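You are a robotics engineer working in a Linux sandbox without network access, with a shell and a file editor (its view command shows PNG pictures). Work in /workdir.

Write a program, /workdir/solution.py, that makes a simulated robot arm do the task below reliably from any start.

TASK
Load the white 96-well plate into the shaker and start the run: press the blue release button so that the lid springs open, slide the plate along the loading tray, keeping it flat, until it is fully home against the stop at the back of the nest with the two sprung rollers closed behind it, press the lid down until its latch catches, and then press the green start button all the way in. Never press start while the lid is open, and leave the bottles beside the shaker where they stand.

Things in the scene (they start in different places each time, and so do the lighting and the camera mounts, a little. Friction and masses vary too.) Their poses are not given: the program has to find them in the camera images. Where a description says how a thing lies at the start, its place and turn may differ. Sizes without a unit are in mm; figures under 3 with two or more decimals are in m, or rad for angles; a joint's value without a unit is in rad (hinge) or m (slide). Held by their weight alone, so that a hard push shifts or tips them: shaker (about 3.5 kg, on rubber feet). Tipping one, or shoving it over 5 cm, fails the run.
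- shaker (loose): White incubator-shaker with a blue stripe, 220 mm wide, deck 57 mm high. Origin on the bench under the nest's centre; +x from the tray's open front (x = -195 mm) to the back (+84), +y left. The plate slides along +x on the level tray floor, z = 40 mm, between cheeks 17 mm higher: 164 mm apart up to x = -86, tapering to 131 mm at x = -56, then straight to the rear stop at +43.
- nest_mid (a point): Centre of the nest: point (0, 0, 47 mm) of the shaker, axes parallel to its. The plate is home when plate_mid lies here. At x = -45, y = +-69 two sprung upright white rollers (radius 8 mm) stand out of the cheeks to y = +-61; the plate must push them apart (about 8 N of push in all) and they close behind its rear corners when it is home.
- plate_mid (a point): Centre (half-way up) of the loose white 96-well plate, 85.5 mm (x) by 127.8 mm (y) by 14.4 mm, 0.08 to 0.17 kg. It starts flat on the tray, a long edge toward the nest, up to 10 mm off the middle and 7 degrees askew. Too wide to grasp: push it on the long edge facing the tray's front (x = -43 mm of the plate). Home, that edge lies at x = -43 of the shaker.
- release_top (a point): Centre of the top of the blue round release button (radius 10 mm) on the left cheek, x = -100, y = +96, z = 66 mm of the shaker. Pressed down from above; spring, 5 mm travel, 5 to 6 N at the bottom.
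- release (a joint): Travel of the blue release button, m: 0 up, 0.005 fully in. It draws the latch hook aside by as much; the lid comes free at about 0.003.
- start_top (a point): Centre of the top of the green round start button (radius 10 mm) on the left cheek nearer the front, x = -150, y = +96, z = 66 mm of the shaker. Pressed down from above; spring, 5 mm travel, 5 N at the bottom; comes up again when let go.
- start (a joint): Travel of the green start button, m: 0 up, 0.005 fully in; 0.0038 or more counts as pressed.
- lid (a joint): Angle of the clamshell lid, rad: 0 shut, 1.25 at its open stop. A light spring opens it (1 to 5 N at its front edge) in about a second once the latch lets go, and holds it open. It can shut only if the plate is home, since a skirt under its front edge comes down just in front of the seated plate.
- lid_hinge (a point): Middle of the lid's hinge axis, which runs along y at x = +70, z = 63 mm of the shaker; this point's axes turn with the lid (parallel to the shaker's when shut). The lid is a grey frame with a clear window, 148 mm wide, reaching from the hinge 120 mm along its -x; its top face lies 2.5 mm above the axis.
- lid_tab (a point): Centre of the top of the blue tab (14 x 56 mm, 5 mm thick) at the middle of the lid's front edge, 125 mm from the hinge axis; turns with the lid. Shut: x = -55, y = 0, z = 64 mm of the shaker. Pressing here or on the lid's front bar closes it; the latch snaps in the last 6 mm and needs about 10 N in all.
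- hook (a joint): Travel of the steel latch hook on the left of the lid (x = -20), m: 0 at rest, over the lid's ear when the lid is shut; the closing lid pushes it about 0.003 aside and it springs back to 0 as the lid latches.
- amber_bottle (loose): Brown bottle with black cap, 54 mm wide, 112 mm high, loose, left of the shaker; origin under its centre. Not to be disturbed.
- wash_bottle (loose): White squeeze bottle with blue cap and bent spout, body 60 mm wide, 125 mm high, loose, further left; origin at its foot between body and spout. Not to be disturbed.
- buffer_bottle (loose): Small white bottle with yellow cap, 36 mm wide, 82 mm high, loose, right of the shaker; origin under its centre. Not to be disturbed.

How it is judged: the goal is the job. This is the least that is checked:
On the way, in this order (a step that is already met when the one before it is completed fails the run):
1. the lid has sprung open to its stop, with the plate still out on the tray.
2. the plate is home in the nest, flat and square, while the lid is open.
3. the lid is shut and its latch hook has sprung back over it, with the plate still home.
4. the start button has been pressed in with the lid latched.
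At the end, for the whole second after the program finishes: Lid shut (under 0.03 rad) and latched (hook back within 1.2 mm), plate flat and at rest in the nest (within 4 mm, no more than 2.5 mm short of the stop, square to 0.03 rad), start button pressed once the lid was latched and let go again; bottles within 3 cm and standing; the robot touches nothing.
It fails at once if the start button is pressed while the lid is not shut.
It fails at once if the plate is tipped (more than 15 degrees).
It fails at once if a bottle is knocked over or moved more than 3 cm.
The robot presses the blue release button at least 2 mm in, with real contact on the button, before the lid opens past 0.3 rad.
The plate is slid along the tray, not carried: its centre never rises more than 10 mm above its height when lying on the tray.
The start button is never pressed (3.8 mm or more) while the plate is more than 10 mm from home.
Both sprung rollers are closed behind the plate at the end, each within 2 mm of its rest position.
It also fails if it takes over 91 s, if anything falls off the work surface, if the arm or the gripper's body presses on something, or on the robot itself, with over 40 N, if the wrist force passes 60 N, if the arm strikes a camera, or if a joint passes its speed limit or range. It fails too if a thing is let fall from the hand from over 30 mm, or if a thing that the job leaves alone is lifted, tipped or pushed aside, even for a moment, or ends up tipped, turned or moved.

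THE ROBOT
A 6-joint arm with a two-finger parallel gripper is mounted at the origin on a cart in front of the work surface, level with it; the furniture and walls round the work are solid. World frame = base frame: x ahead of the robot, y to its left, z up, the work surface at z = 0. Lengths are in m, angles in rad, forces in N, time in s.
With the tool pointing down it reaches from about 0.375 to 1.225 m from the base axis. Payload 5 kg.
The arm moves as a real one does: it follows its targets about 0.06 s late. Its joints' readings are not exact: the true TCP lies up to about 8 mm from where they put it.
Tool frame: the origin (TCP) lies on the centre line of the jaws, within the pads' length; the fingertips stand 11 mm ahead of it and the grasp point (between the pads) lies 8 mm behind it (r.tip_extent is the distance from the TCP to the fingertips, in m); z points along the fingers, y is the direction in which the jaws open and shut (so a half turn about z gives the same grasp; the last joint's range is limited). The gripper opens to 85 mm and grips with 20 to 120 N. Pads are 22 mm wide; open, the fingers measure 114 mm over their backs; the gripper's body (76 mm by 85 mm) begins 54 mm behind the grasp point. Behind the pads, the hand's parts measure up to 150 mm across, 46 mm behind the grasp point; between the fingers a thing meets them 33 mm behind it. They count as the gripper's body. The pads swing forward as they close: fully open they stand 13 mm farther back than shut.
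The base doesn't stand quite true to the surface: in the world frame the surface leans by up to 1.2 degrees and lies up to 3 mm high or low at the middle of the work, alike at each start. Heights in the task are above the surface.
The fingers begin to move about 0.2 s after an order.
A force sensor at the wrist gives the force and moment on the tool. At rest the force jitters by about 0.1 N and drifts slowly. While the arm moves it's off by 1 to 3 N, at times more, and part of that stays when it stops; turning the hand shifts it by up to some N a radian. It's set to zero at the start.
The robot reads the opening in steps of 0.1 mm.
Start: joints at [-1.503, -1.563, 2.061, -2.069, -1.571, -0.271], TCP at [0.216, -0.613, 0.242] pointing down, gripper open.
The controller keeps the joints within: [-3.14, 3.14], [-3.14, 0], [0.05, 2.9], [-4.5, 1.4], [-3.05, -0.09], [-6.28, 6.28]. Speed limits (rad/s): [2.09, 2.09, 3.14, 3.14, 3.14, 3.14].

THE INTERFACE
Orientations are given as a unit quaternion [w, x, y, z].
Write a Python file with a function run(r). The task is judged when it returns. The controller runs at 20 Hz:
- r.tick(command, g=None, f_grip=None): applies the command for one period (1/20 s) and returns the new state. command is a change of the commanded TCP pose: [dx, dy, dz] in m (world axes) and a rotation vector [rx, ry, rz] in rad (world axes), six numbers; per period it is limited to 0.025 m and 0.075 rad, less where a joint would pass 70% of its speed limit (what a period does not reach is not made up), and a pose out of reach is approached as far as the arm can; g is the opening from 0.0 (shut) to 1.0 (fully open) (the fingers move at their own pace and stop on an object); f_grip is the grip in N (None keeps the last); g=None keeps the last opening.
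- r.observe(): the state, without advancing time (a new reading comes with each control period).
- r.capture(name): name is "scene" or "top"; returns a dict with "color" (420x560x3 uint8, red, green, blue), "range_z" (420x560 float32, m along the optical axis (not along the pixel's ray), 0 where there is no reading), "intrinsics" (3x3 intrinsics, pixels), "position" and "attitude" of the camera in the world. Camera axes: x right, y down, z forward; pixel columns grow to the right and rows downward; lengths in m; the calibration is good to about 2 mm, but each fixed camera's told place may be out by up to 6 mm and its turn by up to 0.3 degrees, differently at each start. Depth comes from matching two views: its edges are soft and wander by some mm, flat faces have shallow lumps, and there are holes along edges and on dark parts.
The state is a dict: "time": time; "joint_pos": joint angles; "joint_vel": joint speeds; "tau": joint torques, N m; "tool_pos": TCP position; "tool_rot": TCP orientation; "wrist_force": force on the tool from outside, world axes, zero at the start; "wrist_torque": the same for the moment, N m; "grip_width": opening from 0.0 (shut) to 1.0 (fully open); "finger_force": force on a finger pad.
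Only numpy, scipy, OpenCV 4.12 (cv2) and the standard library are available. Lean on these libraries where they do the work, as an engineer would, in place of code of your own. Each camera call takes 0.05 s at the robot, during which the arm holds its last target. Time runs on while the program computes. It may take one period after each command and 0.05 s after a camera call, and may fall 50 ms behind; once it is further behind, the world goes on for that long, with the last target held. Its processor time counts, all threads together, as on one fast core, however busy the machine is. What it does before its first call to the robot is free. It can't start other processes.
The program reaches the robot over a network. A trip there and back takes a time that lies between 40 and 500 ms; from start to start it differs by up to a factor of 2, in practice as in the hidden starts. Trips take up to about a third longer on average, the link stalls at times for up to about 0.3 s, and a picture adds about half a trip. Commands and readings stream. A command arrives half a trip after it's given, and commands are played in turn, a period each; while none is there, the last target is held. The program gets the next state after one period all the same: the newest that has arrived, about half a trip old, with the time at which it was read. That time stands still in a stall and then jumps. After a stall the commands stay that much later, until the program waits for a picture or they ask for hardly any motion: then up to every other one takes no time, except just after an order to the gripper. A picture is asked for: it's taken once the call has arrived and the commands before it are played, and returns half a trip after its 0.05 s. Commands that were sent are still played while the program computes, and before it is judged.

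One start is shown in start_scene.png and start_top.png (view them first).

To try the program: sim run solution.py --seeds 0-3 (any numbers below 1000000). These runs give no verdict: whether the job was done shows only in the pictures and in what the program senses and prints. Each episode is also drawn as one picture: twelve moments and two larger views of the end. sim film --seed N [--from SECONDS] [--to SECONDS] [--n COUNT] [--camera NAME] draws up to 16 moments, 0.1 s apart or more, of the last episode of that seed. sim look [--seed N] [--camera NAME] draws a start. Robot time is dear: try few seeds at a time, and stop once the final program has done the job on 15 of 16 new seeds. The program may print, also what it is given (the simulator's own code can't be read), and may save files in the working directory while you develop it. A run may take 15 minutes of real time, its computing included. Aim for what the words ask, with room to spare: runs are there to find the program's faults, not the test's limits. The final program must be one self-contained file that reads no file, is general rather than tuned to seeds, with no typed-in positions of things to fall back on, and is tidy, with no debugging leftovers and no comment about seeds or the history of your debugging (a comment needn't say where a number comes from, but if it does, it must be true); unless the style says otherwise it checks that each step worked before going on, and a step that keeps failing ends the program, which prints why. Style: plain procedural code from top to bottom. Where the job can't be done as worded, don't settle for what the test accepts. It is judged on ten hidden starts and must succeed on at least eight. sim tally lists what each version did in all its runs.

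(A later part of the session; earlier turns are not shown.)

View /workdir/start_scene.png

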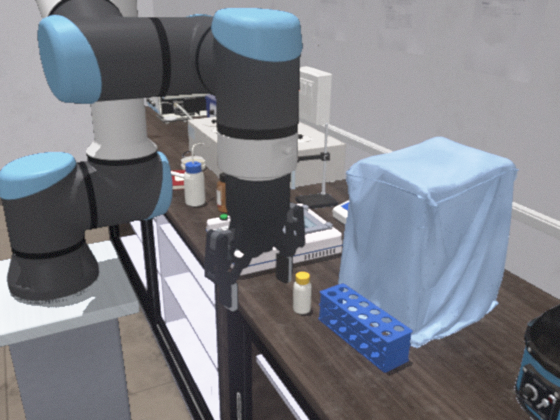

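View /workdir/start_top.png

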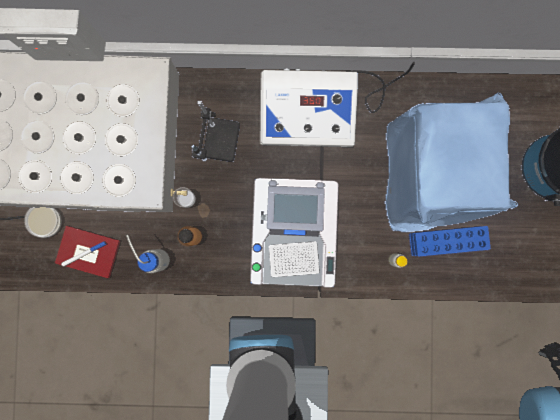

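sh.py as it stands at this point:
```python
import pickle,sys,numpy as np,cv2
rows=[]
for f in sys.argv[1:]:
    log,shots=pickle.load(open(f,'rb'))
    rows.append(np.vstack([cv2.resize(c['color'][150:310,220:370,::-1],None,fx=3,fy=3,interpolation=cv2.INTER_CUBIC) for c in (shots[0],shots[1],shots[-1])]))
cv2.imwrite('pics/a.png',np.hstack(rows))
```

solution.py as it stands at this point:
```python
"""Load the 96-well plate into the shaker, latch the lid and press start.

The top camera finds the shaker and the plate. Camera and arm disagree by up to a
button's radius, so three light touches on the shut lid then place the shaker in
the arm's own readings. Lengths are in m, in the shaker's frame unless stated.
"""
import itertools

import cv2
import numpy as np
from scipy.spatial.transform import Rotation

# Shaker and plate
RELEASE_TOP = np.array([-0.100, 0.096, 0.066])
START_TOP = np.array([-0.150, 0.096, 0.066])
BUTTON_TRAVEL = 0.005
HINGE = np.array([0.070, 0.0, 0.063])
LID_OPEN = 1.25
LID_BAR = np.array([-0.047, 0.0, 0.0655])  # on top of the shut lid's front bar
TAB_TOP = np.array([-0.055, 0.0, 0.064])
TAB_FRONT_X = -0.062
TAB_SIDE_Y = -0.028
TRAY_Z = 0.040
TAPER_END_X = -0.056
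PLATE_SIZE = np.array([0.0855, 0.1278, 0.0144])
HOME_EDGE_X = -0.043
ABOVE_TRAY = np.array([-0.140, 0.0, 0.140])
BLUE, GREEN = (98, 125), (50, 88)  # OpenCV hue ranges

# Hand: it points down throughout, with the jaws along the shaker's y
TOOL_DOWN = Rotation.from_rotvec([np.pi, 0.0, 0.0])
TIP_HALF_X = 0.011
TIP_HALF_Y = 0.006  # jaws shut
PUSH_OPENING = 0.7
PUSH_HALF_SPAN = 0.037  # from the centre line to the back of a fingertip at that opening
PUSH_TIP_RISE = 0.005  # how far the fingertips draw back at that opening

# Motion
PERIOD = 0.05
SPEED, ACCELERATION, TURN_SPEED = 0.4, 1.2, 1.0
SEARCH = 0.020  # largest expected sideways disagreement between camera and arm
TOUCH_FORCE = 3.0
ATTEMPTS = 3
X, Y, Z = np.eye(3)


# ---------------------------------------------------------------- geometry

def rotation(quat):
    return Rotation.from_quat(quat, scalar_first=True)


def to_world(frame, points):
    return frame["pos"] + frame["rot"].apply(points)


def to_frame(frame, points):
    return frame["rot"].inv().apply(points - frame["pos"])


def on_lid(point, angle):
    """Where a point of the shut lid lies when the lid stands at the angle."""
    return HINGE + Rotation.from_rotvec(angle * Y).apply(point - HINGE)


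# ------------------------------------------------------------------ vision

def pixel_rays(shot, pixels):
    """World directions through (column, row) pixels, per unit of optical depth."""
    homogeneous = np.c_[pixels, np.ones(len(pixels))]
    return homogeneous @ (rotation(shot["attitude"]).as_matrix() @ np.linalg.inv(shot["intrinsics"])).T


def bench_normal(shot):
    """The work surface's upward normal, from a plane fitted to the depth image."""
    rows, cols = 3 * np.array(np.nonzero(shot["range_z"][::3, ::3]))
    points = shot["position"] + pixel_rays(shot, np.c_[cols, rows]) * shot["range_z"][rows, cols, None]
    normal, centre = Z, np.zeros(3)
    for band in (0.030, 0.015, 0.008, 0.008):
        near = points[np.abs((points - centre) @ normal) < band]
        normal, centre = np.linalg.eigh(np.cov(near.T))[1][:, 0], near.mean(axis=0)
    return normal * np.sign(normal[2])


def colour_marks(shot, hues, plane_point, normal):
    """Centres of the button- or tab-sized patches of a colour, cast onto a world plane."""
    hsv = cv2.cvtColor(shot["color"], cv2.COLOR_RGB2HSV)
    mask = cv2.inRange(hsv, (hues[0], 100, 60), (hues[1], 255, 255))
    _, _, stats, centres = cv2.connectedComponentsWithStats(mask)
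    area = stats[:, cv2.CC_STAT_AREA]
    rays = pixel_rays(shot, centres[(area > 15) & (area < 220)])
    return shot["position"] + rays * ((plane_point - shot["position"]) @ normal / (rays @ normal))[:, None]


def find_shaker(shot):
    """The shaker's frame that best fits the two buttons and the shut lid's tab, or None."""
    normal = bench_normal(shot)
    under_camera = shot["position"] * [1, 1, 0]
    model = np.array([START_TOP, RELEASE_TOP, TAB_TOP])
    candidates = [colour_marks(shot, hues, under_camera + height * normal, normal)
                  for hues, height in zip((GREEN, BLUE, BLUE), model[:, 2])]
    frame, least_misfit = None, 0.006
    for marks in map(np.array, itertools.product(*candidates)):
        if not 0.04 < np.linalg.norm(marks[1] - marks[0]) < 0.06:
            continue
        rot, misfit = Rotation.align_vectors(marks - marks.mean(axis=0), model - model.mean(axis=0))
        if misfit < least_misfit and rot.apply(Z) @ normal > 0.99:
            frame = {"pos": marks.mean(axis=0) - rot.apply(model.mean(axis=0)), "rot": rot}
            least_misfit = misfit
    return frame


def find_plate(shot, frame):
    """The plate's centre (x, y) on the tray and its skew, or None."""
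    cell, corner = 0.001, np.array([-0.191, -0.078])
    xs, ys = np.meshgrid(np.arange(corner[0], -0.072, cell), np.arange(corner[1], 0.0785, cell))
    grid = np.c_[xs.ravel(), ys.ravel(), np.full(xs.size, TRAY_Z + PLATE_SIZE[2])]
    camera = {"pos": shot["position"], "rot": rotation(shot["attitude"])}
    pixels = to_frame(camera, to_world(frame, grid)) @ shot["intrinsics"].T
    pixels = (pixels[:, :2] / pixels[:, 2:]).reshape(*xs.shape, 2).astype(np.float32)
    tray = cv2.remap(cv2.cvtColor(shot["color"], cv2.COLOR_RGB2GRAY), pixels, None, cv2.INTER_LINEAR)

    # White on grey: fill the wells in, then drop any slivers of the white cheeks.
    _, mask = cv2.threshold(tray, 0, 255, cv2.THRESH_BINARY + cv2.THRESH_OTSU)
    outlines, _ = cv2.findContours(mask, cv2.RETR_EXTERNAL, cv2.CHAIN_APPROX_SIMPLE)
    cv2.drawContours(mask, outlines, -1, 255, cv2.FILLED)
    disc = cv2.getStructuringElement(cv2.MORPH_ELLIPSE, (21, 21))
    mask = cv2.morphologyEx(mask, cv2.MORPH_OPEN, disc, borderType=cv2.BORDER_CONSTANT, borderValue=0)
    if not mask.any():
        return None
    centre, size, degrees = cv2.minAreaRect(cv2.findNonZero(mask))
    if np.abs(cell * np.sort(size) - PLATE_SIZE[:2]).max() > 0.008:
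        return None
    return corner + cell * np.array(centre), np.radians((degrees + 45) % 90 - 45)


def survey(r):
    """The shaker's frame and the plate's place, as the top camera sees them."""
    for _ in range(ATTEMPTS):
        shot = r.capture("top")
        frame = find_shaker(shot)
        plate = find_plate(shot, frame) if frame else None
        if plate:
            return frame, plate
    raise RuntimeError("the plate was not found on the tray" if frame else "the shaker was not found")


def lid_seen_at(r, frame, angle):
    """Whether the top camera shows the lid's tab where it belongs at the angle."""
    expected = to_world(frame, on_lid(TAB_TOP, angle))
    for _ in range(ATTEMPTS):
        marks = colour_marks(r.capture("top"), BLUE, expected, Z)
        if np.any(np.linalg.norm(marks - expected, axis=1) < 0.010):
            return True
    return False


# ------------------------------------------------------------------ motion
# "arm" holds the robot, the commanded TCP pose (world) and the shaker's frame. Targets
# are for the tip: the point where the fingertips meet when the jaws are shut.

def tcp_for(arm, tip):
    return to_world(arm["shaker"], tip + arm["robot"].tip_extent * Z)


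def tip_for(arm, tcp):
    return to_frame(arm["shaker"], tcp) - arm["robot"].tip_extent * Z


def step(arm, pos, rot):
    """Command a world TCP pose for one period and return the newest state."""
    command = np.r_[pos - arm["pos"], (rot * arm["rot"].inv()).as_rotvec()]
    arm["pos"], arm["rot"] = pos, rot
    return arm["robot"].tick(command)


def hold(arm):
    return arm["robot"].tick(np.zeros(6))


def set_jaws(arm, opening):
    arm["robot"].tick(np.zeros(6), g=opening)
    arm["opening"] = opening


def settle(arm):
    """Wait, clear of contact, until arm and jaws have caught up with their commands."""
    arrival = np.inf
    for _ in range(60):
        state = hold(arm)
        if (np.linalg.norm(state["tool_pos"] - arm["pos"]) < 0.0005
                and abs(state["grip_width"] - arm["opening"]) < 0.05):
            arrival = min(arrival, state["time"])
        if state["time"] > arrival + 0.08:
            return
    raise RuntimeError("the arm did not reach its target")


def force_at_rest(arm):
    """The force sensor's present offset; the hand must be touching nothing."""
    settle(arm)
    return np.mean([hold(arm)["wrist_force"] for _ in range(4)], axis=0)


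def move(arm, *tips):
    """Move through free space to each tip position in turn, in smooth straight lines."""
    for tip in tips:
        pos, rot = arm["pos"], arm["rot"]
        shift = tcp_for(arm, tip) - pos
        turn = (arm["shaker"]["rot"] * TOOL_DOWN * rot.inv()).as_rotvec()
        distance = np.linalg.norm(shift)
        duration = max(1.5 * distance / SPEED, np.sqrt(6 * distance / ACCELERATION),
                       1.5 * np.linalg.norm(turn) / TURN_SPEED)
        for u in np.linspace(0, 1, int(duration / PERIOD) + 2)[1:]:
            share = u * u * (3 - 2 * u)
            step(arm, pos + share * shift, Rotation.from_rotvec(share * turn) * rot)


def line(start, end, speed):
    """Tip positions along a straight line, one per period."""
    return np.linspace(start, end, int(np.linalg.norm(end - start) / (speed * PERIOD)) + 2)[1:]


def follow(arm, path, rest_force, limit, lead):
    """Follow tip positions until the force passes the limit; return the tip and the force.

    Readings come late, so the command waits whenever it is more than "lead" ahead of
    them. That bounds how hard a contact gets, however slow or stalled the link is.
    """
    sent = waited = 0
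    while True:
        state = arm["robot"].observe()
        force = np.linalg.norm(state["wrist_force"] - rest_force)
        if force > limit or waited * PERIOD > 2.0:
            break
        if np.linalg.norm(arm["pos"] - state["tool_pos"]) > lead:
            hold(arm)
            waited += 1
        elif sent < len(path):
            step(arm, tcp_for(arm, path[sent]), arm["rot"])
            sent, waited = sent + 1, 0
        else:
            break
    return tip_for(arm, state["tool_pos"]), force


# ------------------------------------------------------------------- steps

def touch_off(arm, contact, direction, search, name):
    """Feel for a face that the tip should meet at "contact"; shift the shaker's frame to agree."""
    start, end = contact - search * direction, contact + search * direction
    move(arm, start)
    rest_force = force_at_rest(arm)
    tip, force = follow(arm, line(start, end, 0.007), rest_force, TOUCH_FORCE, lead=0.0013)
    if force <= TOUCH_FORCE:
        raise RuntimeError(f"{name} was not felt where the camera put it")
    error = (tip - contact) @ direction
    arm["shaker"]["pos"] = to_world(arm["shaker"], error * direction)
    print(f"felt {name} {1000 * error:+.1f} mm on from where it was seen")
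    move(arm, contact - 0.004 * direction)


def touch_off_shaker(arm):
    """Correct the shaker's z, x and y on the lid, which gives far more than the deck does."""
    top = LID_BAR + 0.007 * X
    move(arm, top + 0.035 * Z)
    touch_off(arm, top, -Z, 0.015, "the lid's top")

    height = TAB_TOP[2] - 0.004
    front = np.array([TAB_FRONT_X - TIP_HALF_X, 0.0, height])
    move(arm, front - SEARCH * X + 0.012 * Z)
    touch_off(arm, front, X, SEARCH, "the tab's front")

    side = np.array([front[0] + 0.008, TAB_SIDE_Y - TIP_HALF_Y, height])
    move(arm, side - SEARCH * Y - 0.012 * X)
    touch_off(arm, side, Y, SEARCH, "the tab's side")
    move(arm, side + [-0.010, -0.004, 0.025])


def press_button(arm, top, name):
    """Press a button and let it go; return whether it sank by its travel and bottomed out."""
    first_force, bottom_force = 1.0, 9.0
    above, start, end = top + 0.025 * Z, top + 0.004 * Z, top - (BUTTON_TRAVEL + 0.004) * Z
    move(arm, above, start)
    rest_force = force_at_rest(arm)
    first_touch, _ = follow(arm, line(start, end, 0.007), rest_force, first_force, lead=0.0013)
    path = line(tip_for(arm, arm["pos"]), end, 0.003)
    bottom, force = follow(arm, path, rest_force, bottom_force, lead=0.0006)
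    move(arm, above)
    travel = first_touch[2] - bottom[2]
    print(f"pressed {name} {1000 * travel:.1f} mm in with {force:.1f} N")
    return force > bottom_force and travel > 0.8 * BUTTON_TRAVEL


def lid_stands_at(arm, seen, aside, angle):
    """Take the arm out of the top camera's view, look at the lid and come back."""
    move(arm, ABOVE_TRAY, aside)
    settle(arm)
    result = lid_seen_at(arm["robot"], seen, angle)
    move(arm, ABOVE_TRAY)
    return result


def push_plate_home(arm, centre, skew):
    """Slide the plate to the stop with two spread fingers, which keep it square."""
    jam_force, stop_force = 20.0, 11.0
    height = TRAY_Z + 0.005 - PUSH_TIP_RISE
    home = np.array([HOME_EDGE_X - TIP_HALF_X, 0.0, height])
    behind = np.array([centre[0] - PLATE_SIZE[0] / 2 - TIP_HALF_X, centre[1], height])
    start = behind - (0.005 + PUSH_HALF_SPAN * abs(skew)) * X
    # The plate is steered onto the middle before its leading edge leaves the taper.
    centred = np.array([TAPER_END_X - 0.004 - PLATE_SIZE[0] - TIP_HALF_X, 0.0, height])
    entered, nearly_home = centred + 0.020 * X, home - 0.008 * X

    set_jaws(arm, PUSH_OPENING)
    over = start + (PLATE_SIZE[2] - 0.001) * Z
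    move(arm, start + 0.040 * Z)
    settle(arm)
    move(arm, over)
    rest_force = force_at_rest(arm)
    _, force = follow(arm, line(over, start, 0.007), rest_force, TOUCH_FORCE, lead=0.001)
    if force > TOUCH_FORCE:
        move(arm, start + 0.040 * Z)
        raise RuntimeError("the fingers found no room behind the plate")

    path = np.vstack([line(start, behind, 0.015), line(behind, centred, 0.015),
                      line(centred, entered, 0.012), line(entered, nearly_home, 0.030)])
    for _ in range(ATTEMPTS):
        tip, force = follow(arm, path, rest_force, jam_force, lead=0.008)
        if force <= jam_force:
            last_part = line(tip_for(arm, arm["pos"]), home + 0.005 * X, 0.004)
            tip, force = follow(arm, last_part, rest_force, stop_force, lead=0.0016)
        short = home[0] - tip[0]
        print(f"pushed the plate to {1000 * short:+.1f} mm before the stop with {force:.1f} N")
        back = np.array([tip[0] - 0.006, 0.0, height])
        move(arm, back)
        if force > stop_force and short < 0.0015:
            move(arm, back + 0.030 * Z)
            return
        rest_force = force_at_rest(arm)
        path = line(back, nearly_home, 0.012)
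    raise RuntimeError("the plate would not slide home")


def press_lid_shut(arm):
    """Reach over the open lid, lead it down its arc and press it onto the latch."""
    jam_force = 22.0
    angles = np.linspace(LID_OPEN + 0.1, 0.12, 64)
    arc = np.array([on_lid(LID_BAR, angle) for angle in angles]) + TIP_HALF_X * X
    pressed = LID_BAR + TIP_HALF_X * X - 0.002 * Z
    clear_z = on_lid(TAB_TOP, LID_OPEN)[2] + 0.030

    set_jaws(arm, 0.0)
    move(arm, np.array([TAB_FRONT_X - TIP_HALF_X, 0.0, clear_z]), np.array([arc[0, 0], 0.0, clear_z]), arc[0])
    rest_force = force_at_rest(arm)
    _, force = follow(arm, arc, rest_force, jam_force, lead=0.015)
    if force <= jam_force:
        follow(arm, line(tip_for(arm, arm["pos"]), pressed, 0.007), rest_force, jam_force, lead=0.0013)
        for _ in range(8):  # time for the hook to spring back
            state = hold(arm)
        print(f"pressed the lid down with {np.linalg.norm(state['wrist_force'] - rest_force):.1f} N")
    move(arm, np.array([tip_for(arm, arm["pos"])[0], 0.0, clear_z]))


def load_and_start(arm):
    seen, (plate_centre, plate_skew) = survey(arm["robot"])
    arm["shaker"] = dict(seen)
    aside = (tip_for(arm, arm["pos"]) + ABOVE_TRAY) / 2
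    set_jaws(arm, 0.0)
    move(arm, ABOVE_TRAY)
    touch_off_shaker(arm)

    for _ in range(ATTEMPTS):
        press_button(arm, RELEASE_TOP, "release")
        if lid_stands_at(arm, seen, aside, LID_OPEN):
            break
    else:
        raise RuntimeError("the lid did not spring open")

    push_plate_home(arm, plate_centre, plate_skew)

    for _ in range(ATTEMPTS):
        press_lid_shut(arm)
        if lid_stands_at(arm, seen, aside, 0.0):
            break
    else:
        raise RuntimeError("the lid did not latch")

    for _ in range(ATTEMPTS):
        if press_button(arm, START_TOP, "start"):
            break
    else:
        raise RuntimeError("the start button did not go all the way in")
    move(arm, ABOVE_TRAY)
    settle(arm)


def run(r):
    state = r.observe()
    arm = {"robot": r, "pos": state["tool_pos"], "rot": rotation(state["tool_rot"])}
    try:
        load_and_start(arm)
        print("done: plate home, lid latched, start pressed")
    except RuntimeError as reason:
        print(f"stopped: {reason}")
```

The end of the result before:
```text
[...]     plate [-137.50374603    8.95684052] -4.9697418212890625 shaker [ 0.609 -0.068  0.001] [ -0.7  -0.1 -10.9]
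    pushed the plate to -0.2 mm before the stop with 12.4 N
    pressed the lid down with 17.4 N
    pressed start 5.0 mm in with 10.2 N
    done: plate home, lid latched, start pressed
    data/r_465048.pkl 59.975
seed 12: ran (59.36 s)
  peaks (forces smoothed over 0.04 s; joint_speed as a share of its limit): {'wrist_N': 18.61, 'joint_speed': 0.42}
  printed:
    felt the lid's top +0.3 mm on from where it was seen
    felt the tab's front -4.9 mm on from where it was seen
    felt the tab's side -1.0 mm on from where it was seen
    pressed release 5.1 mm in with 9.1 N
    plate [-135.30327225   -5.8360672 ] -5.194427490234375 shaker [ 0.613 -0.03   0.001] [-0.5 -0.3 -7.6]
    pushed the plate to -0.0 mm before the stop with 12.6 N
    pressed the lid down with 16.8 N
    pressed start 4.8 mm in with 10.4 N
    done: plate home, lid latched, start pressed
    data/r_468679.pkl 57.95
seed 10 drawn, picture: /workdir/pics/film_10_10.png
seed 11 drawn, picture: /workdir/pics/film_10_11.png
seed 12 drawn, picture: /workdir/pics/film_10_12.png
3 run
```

```bash
cd /workdir; python3 sh.py data/r_476700.pkl data/r_465048.pkl data/r_468679.pkl
cat > rob.py <<'E'
from solution import *
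import glob,pickle
class R:
    def __init__(s,c): s.c=c
    def capture(s,n): return s.c
def lit(c,g):
    c=dict(c); c['color']=np.clip(c['color']*np.array(g),0,255).astype(np.uint8); return c
for f in sorted(glob.glob('data/r_*')):
    log,sh=pickle.load(open(f,'rb')); f0=find_shaker(sh[0]); p0=find_plate(sh[0],f0)
    e=to_world(f0,on_lid(TAB_TOP,LID_OPEN)); m=colour_marks(sh[1],BLUE,e,Z); f1=find_shaker(sh[2])
    T=np.array([v for p,v in log if 'push' in p]); k=(T[:,6]<41)&(T[:,4]<-70)
    print(f,'open tab err',np.linalg.norm(m-e,axis=1).min().round(4),'shaker shift',f1 and (1e3*(f1['pos']-f0['pos'])).round(1),'entry N',np.linalg.norm(T[k,7:10]-T[k][0,7:10],axis=1).max().round(1),'q3',max(v[-1] for p,v in log).round(2))
    for g in(.5,.7,1.15,1.3,(1.1,1,.85),(.85,1,1.1)):
        a=lit(sh[0],g); fr=find_shaker(a); p=fr and find_plate(a,fr)
        print('   ',g,fr and (1e3*np.linalg.norm(fr['pos']-f0['pos'])).round(1),p and (1e3*(p[0]-p0[0])).round(1),lid_seen_at(R(lit(sh[1],g)),f0,LID_OPEN),lid_seen_at(R(lit(sh[1],g)),f0,0),lid_seen_at(R(a),f0,LID_OPEN))
E
python3 rob.py
```

View /workdir/pics/a.png

```text
data/r_465048.pkl open tab err 0.0014 shaker shift [ 0.1 -0.   0.1] entry N 7.3 q3 2.64
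    0.5 1.0 [-0.8 -0.2] True False False
    0.7 0.2 [-0.2 -0.1] True False False
    1.15 0.0 [0. 0.] True False False
    1.3 0.0 [ 0.1 -0.1] True False False
    (1.1, 1, 0.85) 0.2 [ 0.2 -0.2] True False False
    (0.85, 1, 1.1) 0.4 [-0.1 -0.1] True False False
data/r_468679.pkl open tab err 0.002 shaker shift [-0.  -0.1 -0.1] entry N 10.6 q3 2.64
    0.5 0.5 [0. 0.] True False False
    0.7 0.2 [0. 0.] True False False
    1.15 0.0 [-0.  0.] True False False
    1.3 0.0 [-0.4  0.4] True False False
    (1.1, 1, 0.85) 0.7 [0.  0.1] True False False
    (0.85, 1, 1.1) 0.5 [0.  0.2] True False False
data/r_476700.pkl open tab err 0.0015 shaker shift [-0.3 -0.5 -0.1] entry N 12.1 q3 2.62
    0.5 0.3 [-0.5  0.7] True False False
    0.7 0.0 [ 0. -0.] True False False
    1.15 0.0 [ 0.1 -0.1] True False False
    1.3 0.0 [-0.4 -0.1] True False False
    (1.1, 1, 0.85) 0.3 [-0.4  0.2] True False False
    (0.85, 1, 1.1) 0.3 [0.3 0.3] True False False
data/r_487736.pkl open tab err 0.0017 shaker shift [ 0.1  0.4 -0.1] entry N 13.3 q3 2.69
    0.5 0.7 [-0.3 -0.2] True False False
    0.7 0.6 [-0.2 -0.2] True False False
    1.15 0.1 [ 0.1 -0.2] True False False
    1.3 0.1 [0.1 0.5] True False False
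    (1.1, 1, 0.85) 0.3 [ 0.2 -0.1] True False False
    (0.85, 1, 1.1) 0.4 [ 0.4 -0.5] True False False
data/r_489009.pkl open tab err 0.0016 shaker shift None entry N 11.0 q3 2.68
    0.5 0.4 [0.2 0.1] True False False
    0.7 0.0 [0. 0.] True False False
    1.15 0.0 [-0.1  0.4] True False False
    1.3 0.0 [-0.5  0.2] True False False
    (1.1, 1, 0.85) 0.3 [0.3 0.1] True False False
    (0.85, 1, 1.1) 0.9 [-0.3 -0.3] True False False
```

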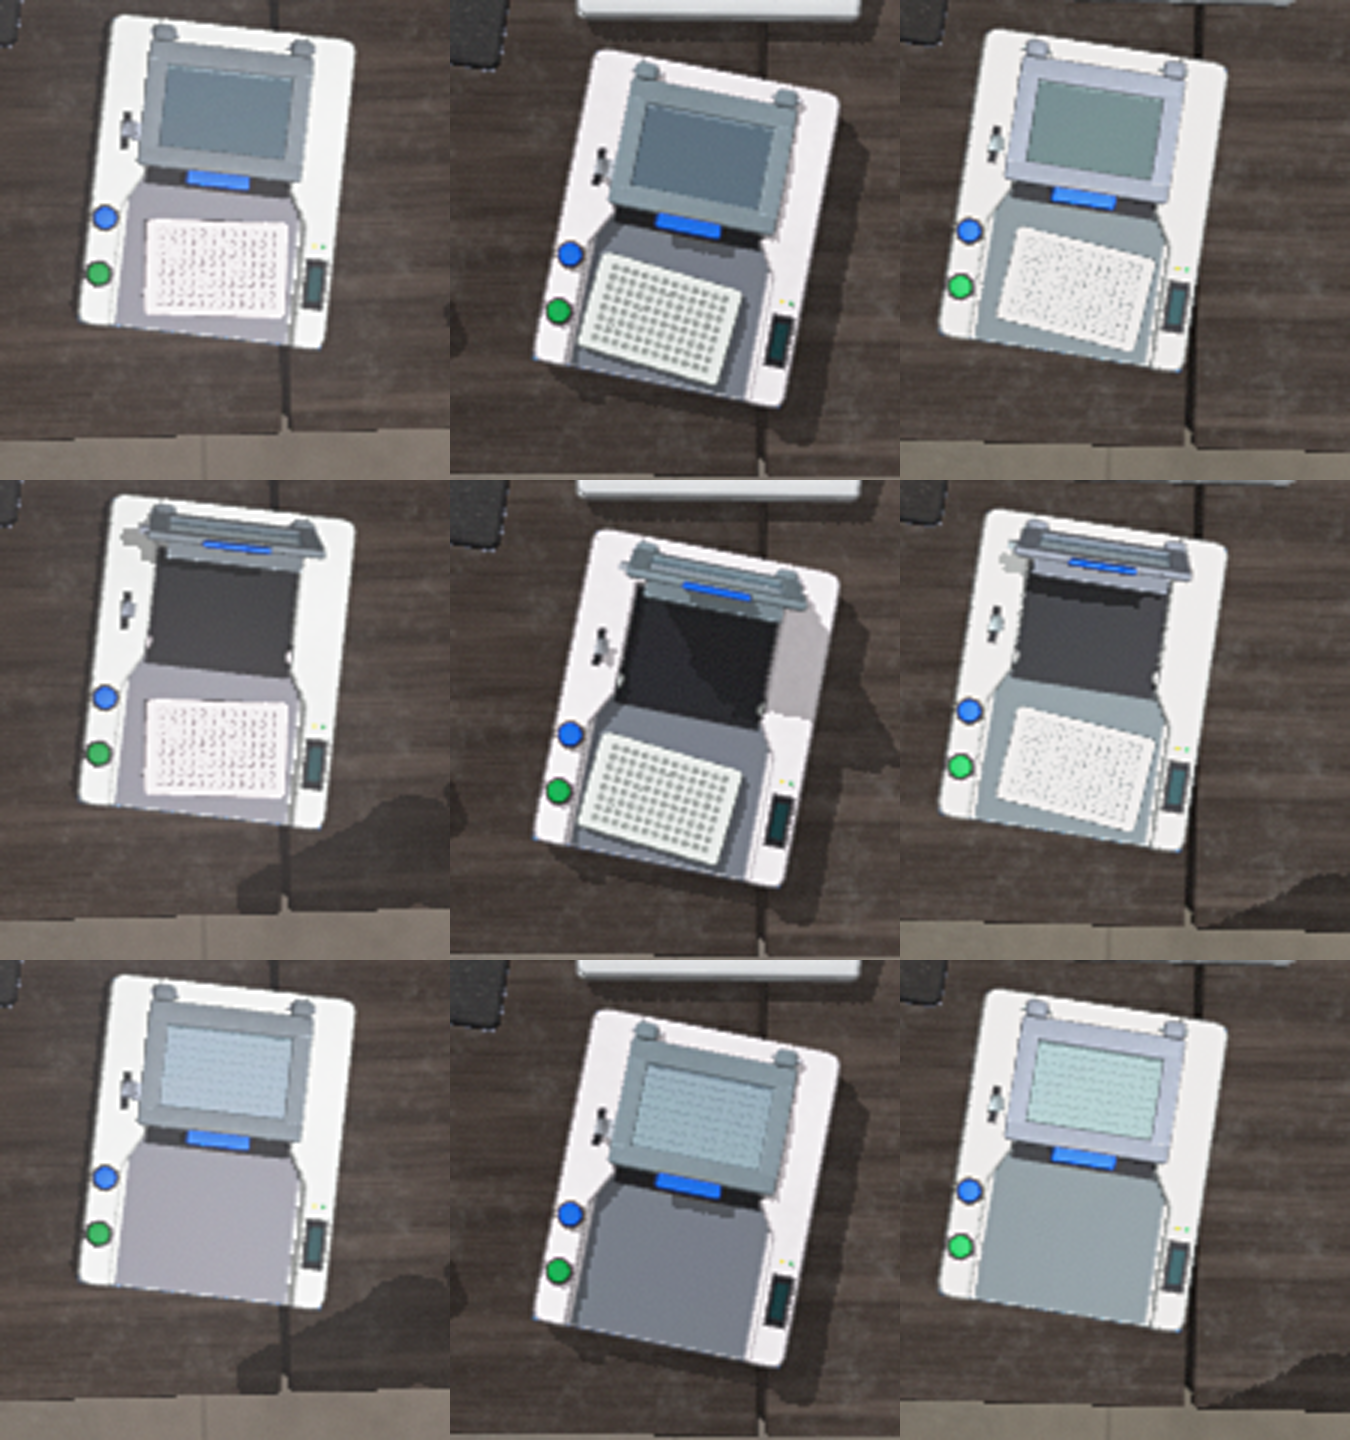

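```bash
cd /workdir; cp solution.py old.py; python3 - <<'E'
s=open('solution.py').read()
a=s.index('def find_plate'); b=s.index('def survey')
s=s[:a]+'''def find_plate(shot, frame):
    """The plate's centre (x, y) on the tray and its skew, or None."""
    cell, rim, reach = 0.001, 0.004, np.array([58, 76])  # reach: half the template, in cells
    corner = np.array([TRAY_FRONT_X - 0.020, -0.095])
    xs, ys = np.meshgrid(np.arange(corner[0], TAPER_END_X, cell), np.arange(corner[1], -corner[1], cell))
    grid = np.c_[xs.ravel(), ys.ravel(), np.full(xs.size, TRAY_Z + PLATE_SIZE[2])]
    camera = {"pos": shot["position"], "rot": rotation(shot["attitude"])}
    pixels = to_frame(camera, to_world(frame, grid)) @ shot["intrinsics"].T
    pixels = (pixels[:, :2] / pixels[:, 2:]).reshape(*xs.shape, 2).astype(np.float32)
    grey = cv2.cvtColor(shot["color"], cv2.COLOR_RGB2GRAY).astype(np.float32)
    tray = np.log1p(cv2.remap(grey, pixels, None, cv2.INTER_LINEAR))

    # Match the outline, white inside and grey outside; in log brightness a shadow leaves it unchanged.
    offsets = cell * (np.indices(2 * reach + 1).T - reach)
    plate, best_contrast = None, 0.08
    for skew in np.radians(np.arange(-10, 11)):
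        local = offsets @ Rotation.from_rotvec(skew * Z).as_matrix()[:2, :2]
        beyond_edge = (np.abs(local) - PLATE_SIZE[:2] / 2).max(axis=2)
        inside, outside = np.abs(beyond_edge + rim / 2) < rim / 2, np.abs(beyond_edge - rim / 2) < rim / 2
        template = (inside / inside.sum() - outside / outside.sum()).astype(np.float32)
        _, contrast, _, place = cv2.minMaxLoc(cv2.matchTemplate(tray, template, cv2.TM_CCORR))
        if contrast > best_contrast:
            plate, best_contrast = (corner + cell * (place + reach), skew), contrast
    return plate


'''+s[b:]
s=s.replace('TRAY_Z = 0.040\n','TRAY_Z = 0.040\nTRAY_FRONT_X = -0.195\n')
open('solution.py','w').write(s)
open('probe.py','w').write(s.replace('    return plate\n','    return plate and plate+(best_contrast,)\n'))
E
cat > rob2.py <<'E'
from probe import *
import old,glob,pickle,time
rng=np.random.default_rng(0)
S=[pickle.load(open(f,'rb'))[1] for f in sorted(glob.glob('data/r_*'))]+[pickle.load(open(f,'rb'))['top'] for f in sorted(glob.glob('data/g_*'))[:2]]
for sh in S:
    c=sh[0]; f=find_shaker(c); t=time.process_time(); p=find_plate(c,f); t=time.process_time()-t; o=old.find_plate(c,f)
    E=[];bad=0
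    for i in range(40):
        a=rng.uniform(0,6.28); v,u=np.indices((420,560)); m=(u-rng.uniform(275,320))*np.cos(a)+(v-rng.uniform(235,270))*np.sin(a)>0
        d=dict(c); d['color']=np.clip(c['color']*np.where(m,rng.uniform(.55,.8),1)[...,None]*rng.uniform(.8,1.15),0,255).astype(np.uint8)
        g=find_shaker(d); q=find_plate(d,g); E.append(np.r_[1e3*abs(q[0]-p[0]),np.degrees(abs(q[1]-p[1])),1e3*np.linalg.norm(g['pos']-f['pos'])]); bad+=old.find_plate(d,g) is None
    print((p[0]*1e3).round(1),np.degrees(p[1]).round(1),round(p[2],2),'| old',(o[0]*1e3).round(1),np.degrees(o[1]).round(1),'| shadow max err',np.max(E,0).round(1),'old fails',bad,'cpu %.3f'%t,'| 3rd pic',find_plate(sh[2],f))
E
python3 rob2.py
```

```text
[-138.    9.] -5.0 0.6 | old [-137.5    9. ] -5.0 | shadow max err [1. 1. 1. 1.] old fails 12 cpu 0.092 | 3rd pic (array([-0.152,  0.007]), np.float64(0.0), 0.2926580309867859)
[-135.   -6.] -5.0 0.29 | old [-135.3   -5.8] -5.2 | shadow max err [1.  1.  0.  0.6] old fails 23 cpu 0.074 | 3rd pic (array([-0.152, -0.017]), np.float64(0.0), 0.21131406724452972)
[-133.   -8.] 5.0 0.27 | old [-132.8   -8.2] 4.9 | shadow max err [0.  0.  1.  0.3] old fails 28 cpu 0.079 | 3rd pic (array([-0.152, -0.016]), np.float64(0.0), 0.19594751298427582)
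[-131.    9.] 7.0 0.37 | old [-131.1    9.3] 6.7 | shadow max err [1.  0.  1.  1.6] old fails 22 cpu 0.112 | 3rd pic (array([-0.152, -0.018]), np.float64(0.0), 0.19163481891155243)
[-152.   -1.] 0.0 0.3 | old [-139.    -0.8] -4.3 | shadow max err [0.  3.  0.  0.6] old fails 30 cpu 0.076 | 3rd pic (array([-0.152, -0.017]), np.float64(0.0), 0.26863864064216614)
[-129.   -5.] -2.0 0.44 | old [-129.3   -4.7] -2.6 | shadow max err [1.  1.  1.  1.7] old fails 17 cpu 0.093 | 3rd pic (array([-0.129, -0.005]), np.float64(-0.03490658503988659), 0.4362373650074005)
[-135.   -2.] 0.0 0.38 | old [-135.   -2.] 0.0 | shadow max err [1. 0. 2. 1.] old fails 22 cpu 0.091 | 3rd pic (array([-0.135, -0.002]), np.float64(0.0), 0.37505751848220825)
```

```bash
cd /workdir; python3 - <<'E'
s=open('solution.py').read()
a=s.index('    # Match the outline'); b=s.index('def survey')
s=s[:a]+'''    # All four edges must be brighter inside than outside, a ratio that shadows do not change.
    offsets = cell * (np.indices(2 * reach + 1).T - reach)
    plate, best_contrast = None, 0.10
    for skew in np.radians(np.linspace(-9, 9, 13)):
        local = offsets @ Rotation.from_rotvec(skew * Z).as_matrix()[:2, :2]
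        beyond = np.abs(local) - PLATE_SIZE[:2] / 2
        product = 1.0
        for axis, side in itertools.product((0, 1), (-1, 1)):
            edge = (np.abs(beyond[..., axis]) < rim) & (beyond[..., 1 - axis] < 0) & (side * local[..., axis] > 0)
            inside, outside = edge & (beyond[..., axis] < 0), edge & (beyond[..., axis] > 0)
            template = (inside / inside.sum() - outside / outside.sum()).astype(np.float32)
            product *= cv2.matchTemplate(tray, template, cv2.TM_CCORR).clip(min=0)
        _, contrast, _, place = cv2.minMaxLoc(product ** 0.25)
        if contrast > best_contrast:
            plate, best_contrast = (corner + cell * (place + reach), skew), contrast
    return plate


'''+s[b:]
open('solution.py','w').write(s)
open('probe.py','w').write(s.replace('    return plate\n','    return plate and plate+(best_contrast,)\n'))
E
python3 rob2.py; cat solution.py | sed -n '140,400p'
```

```text
[-138.    9.] -4.5 0.59 | old [-137.5    9. ] -5.0 | shadow max err [1. 1. 0. 1.] old fails 12 cpu 0.155 | 3rd pic None
[-135.   -6.] -6.0 0.28 | old [-135.3   -5.8] -5.2 | shadow max err [1.  1.  1.5 0.6] old fails 23 cpu 0.136 | 3rd pic None
[-133.   -8.] 4.5 0.26 | old [-132.8   -8.2] 4.9 | shadow max err [0.  0.  0.  0.3] old fails 28 cpu 0.109 | 3rd pic None
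[-131.    9.] 6.0 0.36 | old [-131.1    9.3] 6.7 | shadow max err [1.  0.  1.5 1.6] old fails 22 cpu 0.183 | 3rd pic None
[-139.   -1.] -4.5 0.21 | old [-139.    -0.8] -4.3 | shadow max err [7.  1.  1.5 0.6] old fails 30 cpu 0.131 | 3rd pic None
[-129.   -5.] -3.0 0.43 | old [-129.3   -4.7] -2.6 | shadow max err [1.  1.  0.  1.7] old fails 17 cpu 0.167 | 3rd pic (array([-0.129, -0.005]), np.float64(-0.05235987755982989), 0.42936399579048157)
[-135.   -2.] 0.0 0.37 | old [-135.   -2.] 0.0 | shadow max err [1. 0. 0. 1.] old fails 22 cpu 0.178 | 3rd pic (array([-0.135, -0.002]), np.float64(0.0), 0.3676134943962097)
            plate, best_contrast = (corner + cell * (place + reach), skew), contrast
    return plate


def survey(r):
    """The shaker's frame and the plate's place, as the top camera sees them."""
    for _ in range(ATTEMPTS):
        shot = r.capture("top")
        frame = find_shaker(shot)
        plate = find_plate(shot, frame) if frame else None
        if plate:
            return frame, plate
    raise RuntimeError("the plate was not found on the tray" if frame else "the shaker was not found")


def lid_seen_at(r, frame, angle):
    """Whether the top camera shows the lid's tab where it belongs at the angle."""
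    expected = to_world(frame, on_lid(TAB_TOP, angle))
    for _ in range(ATTEMPTS):
        marks = colour_marks(r.capture("top"), BLUE, expected, Z)
        if np.any(np.linalg.norm(marks - expected, axis=1) < 0.010):
            return True
    return False


# ------------------------------------------------------------------ motion
# "arm" holds the robot, the commanded TCP pose (world) and the shaker's frame. Targets
# are for the tip: the point where the fingertips meet when the jaws are shut.

def tcp_for(arm, tip):
    return to_world(arm["shaker"], tip + arm["robot"].tip_extent * Z)


def tip_for(arm, tcp):
    return to_frame(arm["shaker"], tcp) - arm["robot"].tip_extent * Z


def step(arm, pos, rot):
    """Command a world TCP pose for one period and return the newest state."""
    command = np.r_[pos - arm["pos"], (rot * arm["rot"].inv()).as_rotvec()]
    arm["pos"], arm["rot"] = pos, rot
    return arm["robot"].tick(command)


def hold(arm):
    return arm["robot"].tick(np.zeros(6))


def set_jaws(arm, opening):
    arm["robot"].tick(np.zeros(6), g=opening)
    arm["opening"] = opening


def settle(arm):
    """Wait, clear of contact, until arm and jaws have caught up with their commands."""
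    arrival = np.inf
    for _ in range(60):
        state = hold(arm)
        if (np.linalg.norm(state["tool_pos"] - arm["pos"]) < 0.0005
                and abs(state["grip_width"] - arm["opening"]) < 0.05):
            arrival = min(arrival, state["time"])
        if state["time"] > arrival + 0.08:
            return
    raise RuntimeError("the arm did not reach its target")


def force_at_rest(arm):
    """The force sensor's present offset; the hand must be touching nothing."""
    settle(arm)
    return np.mean([hold(arm)["wrist_force"] for _ in range(4)], axis=0)


def move(arm, *tips):
    """Move through free space to each tip position in turn, in smooth straight lines."""
    for tip in tips:
        pos, rot = arm["pos"], arm["rot"]
        shift = tcp_for(arm, tip) - pos
        turn = (arm["shaker"]["rot"] * TOOL_DOWN * rot.inv()).as_rotvec()
        distance = np.linalg.norm(shift)
        duration = max(1.5 * distance / SPEED, np.sqrt(6 * distance / ACCELERATION),
                       1.5 * np.linalg.norm(turn) / TURN_SPEED)
        for u in np.linspace(0, 1, int(duration / PERIOD) + 2)[1:]:
            share = u * u * (3 - 2 * u)
            step(arm, pos + share * shift, Rotation.from_rotvec(share * turn) * rot)


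def line(start, end, speed):
    """Tip positions along a straight line, one per period."""
    return np.linspace(start, end, int(np.linalg.norm(end - start) / (speed * PERIOD)) + 2)[1:]


def follow(arm, path, rest_force, limit, lead):
    """Follow tip positions until the force passes the limit; return the tip and the force.

    Readings come late, so the command waits whenever it is more than "lead" ahead of
    them. That bounds how hard a contact gets, however slow or stalled the link is.
    """
    sent = waited = 0
    while True:
        state = arm["robot"].observe()
        force = np.linalg.norm(state["wrist_force"] - rest_force)
        if force > limit or waited * PERIOD > 2.0:
            break
        if np.linalg.norm(arm["pos"] - state["tool_pos"]) > lead:
            hold(arm)
            waited += 1
        elif sent < len(path):
            step(arm, tcp_for(arm, path[sent]), arm["rot"])
            sent, waited = sent + 1, 0
        else:
            break
    return tip_for(arm, state["tool_pos"]), force


# ------------------------------------------------------------------- steps

def touch_off(arm, contact, direction, search, name):
    """Feel for a face that the tip should meet at "contact"; shift the shaker's frame to agree."""
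    start, end = contact - search * direction, contact + search * direction
    move(arm, start)
    rest_force = force_at_rest(arm)
    tip, force = follow(arm, line(start, end, 0.007), rest_force, TOUCH_FORCE, lead=0.0013)
    if force <= TOUCH_FORCE:
        raise RuntimeError(f"{name} was not felt where the camera put it")
    error = (tip - contact) @ direction
    arm["shaker"]["pos"] = to_world(arm["shaker"], error * direction)
    print(f"felt {name} {1000 * error:+.1f} mm on from where it was seen")
    move(arm, contact - 0.004 * direction)


def touch_off_shaker(arm):
    """Correct the shaker's z, x and y on the lid, which gives far more than the deck does."""
    top = LID_BAR + 0.007 * X
    move(arm, top + 0.035 * Z)
    touch_off(arm, top, -Z, 0.015, "the lid's top")

    height = TAB_TOP[2] - 0.004
    front = np.array([TAB_FRONT_X - TIP_HALF_X, 0.0, height])
    move(arm, front - SEARCH * X + 0.012 * Z)
    touch_off(arm, front, X, SEARCH, "the tab's front")

    side = np.array([front[0] + 0.008, TAB_SIDE_Y - TIP_HALF_Y, height])
    move(arm, side - SEARCH * Y - 0.012 * X)
    touch_off(arm, side, Y, SEARCH, "the tab's side")
    move(arm, side + [-0.010, -0.004, 0.025])


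def press_button(arm, top, name):
    """Press a button and let it go; return whether it sank by its travel and bottomed out."""
    first_force, bottom_force = 1.0, 9.0
    above, start, end = top + 0.025 * Z, top + 0.004 * Z, top - (BUTTON_TRAVEL + 0.004) * Z
    move(arm, above, start)
    rest_force = force_at_rest(arm)
    first_touch, _ = follow(arm, line(start, end, 0.007), rest_force, first_force, lead=0.0013)
    path = line(tip_for(arm, arm["pos"]), end, 0.003)
    bottom, force = follow(arm, path, rest_force, bottom_force, lead=0.0006)
    move(arm, above)
    travel = first_touch[2] - bottom[2]
    print(f"pressed {name} {1000 * travel:.1f} mm in with {force:.1f} N")
    return force > bottom_force and travel > 0.8 * BUTTON_TRAVEL


def lid_stands_at(arm, seen, aside, angle):
    """Take the arm out of the top camera's view, look at the lid and come back."""
    move(arm, ABOVE_TRAY, aside)
    settle(arm)
    result = lid_seen_at(arm["robot"], seen, angle)
    move(arm, ABOVE_TRAY)
    return result


def push_plate_home(arm, centre, skew):
    """Slide the plate to the stop with two spread fingers, which keep it square."""
    jam_force, stop_force = 20.0, 11.0
    height = TRAY_Z + 0.005 - PUSH_TIP_RISE
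    home = np.array([HOME_EDGE_X - TIP_HALF_X, 0.0, height])
    behind = np.array([centre[0] - PLATE_SIZE[0] / 2 - TIP_HALF_X, centre[1], height])
    start = behind - (0.005 + PUSH_HALF_SPAN * abs(skew)) * X
    # The plate is steered onto the middle before its leading edge leaves the taper.
    centred = np.array([TAPER_END_X - 0.004 - PLATE_SIZE[0] - TIP_HALF_X, 0.0, height])
    entered, nearly_home = centred + 0.020 * X, home - 0.008 * X

    set_jaws(arm, PUSH_OPENING)
    over = start + (PLATE_SIZE[2] - 0.001) * Z
    move(arm, start + 0.040 * Z)
    settle(arm)
    move(arm, over)
    rest_force = force_at_rest(arm)
    _, force = follow(arm, line(over, start, 0.007), rest_force, TOUCH_FORCE, lead=0.001)
    if force > TOUCH_FORCE:
        move(arm, start + 0.040 * Z)
        raise RuntimeError("the fingers found no room behind the plate")

    path = np.vstack([line(start, behind, 0.015), line(behind, centred, 0.015),
                      line(centred, entered, 0.012), line(entered, nearly_home, 0.030)])
    for _ in range(ATTEMPTS):
        tip, force = follow(arm, path, rest_force, jam_force, lead=0.008)
        if force <= jam_force:
            last_part = line(tip_for(arm, arm["pos"]), home + 0.005 * X, 0.004)
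            tip, force = follow(arm, last_part, rest_force, stop_force, lead=0.0016)
        short = home[0] - tip[0]
        print(f"pushed the plate to {1000 * short:+.1f} mm before the stop with {force:.1f} N")
        back = np.array([tip[0] - 0.006, 0.0, height])
        move(arm, back)
        if force > stop_force and short < 0.0015:
            move(arm, back + 0.030 * Z)
            return
        rest_force = force_at_rest(arm)
        path = line(back, nearly_home, 0.012)
    raise RuntimeError("the plate would not slide home")


def press_lid_shut(arm):
    """Reach over the open lid, lead it down its arc and press it onto the latch."""
    jam_force = 22.0
    angles = np.linspace(LID_OPEN + 0.1, 0.12, 64)
    arc = np.array([on_lid(LID_BAR, angle) for angle in angles]) + TIP_HALF_X * X
    pressed = LID_BAR + TIP_HALF_X * X - 0.002 * Z
    clear_z = on_lid(TAB_TOP, LID_OPEN)[2] + 0.030

    set_jaws(arm, 0.0)
    move(arm, np.array([TAB_FRONT_X - TIP_HALF_X, 0.0, clear_z]), np.array([arc[0, 0], 0.0, clear_z]), arc[0])
    rest_force = force_at_rest(arm)
    _, force = follow(arm, arc, rest_force, jam_force, lead=0.015)
    if force <= jam_force:
        follow(arm, line(tip_for(arm, arm["pos"]), pressed, 0.007), rest_force, jam_force, lead=0.0013)
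        for _ in range(8):  # time for the hook to spring back
            state = hold(arm)
        print(f"pressed the lid down with {np.linalg.norm(state['wrist_force'] - rest_force):.1f} N")
    move(arm, np.array([tip_for(arm, arm["pos"])[0], 0.0, clear_z]))


def load_and_start(arm):
    seen, (plate_centre, plate_skew) = survey(arm["robot"])
    arm["shaker"] = dict(seen)
    aside = (tip_for(arm, arm["pos"]) + ABOVE_TRAY) / 2
    set_jaws(arm, 0.0)
    move(arm, ABOVE_TRAY)
    touch_off_shaker(arm)

    for _ in range(ATTEMPTS):
        press_button(arm, RELEASE_TOP, "release")
        if lid_stands_at(arm, seen, aside, LID_OPEN):
            break
    else:
        raise RuntimeError("the lid did not spring open")

    push_plate_home(arm, plate_centre, plate_skew)

    for _ in range(ATTEMPTS):
        press_lid_shut(arm)
        if lid_stands_at(arm, seen, aside, 0.0):
            break
    else:
        raise RuntimeError("the lid did not latch")

    for _ in range(ATTEMPTS):
        if press_button(arm, START_TOP, "start"):
            break
    else:
        raise RuntimeError("the start button did not go all the way in")
```

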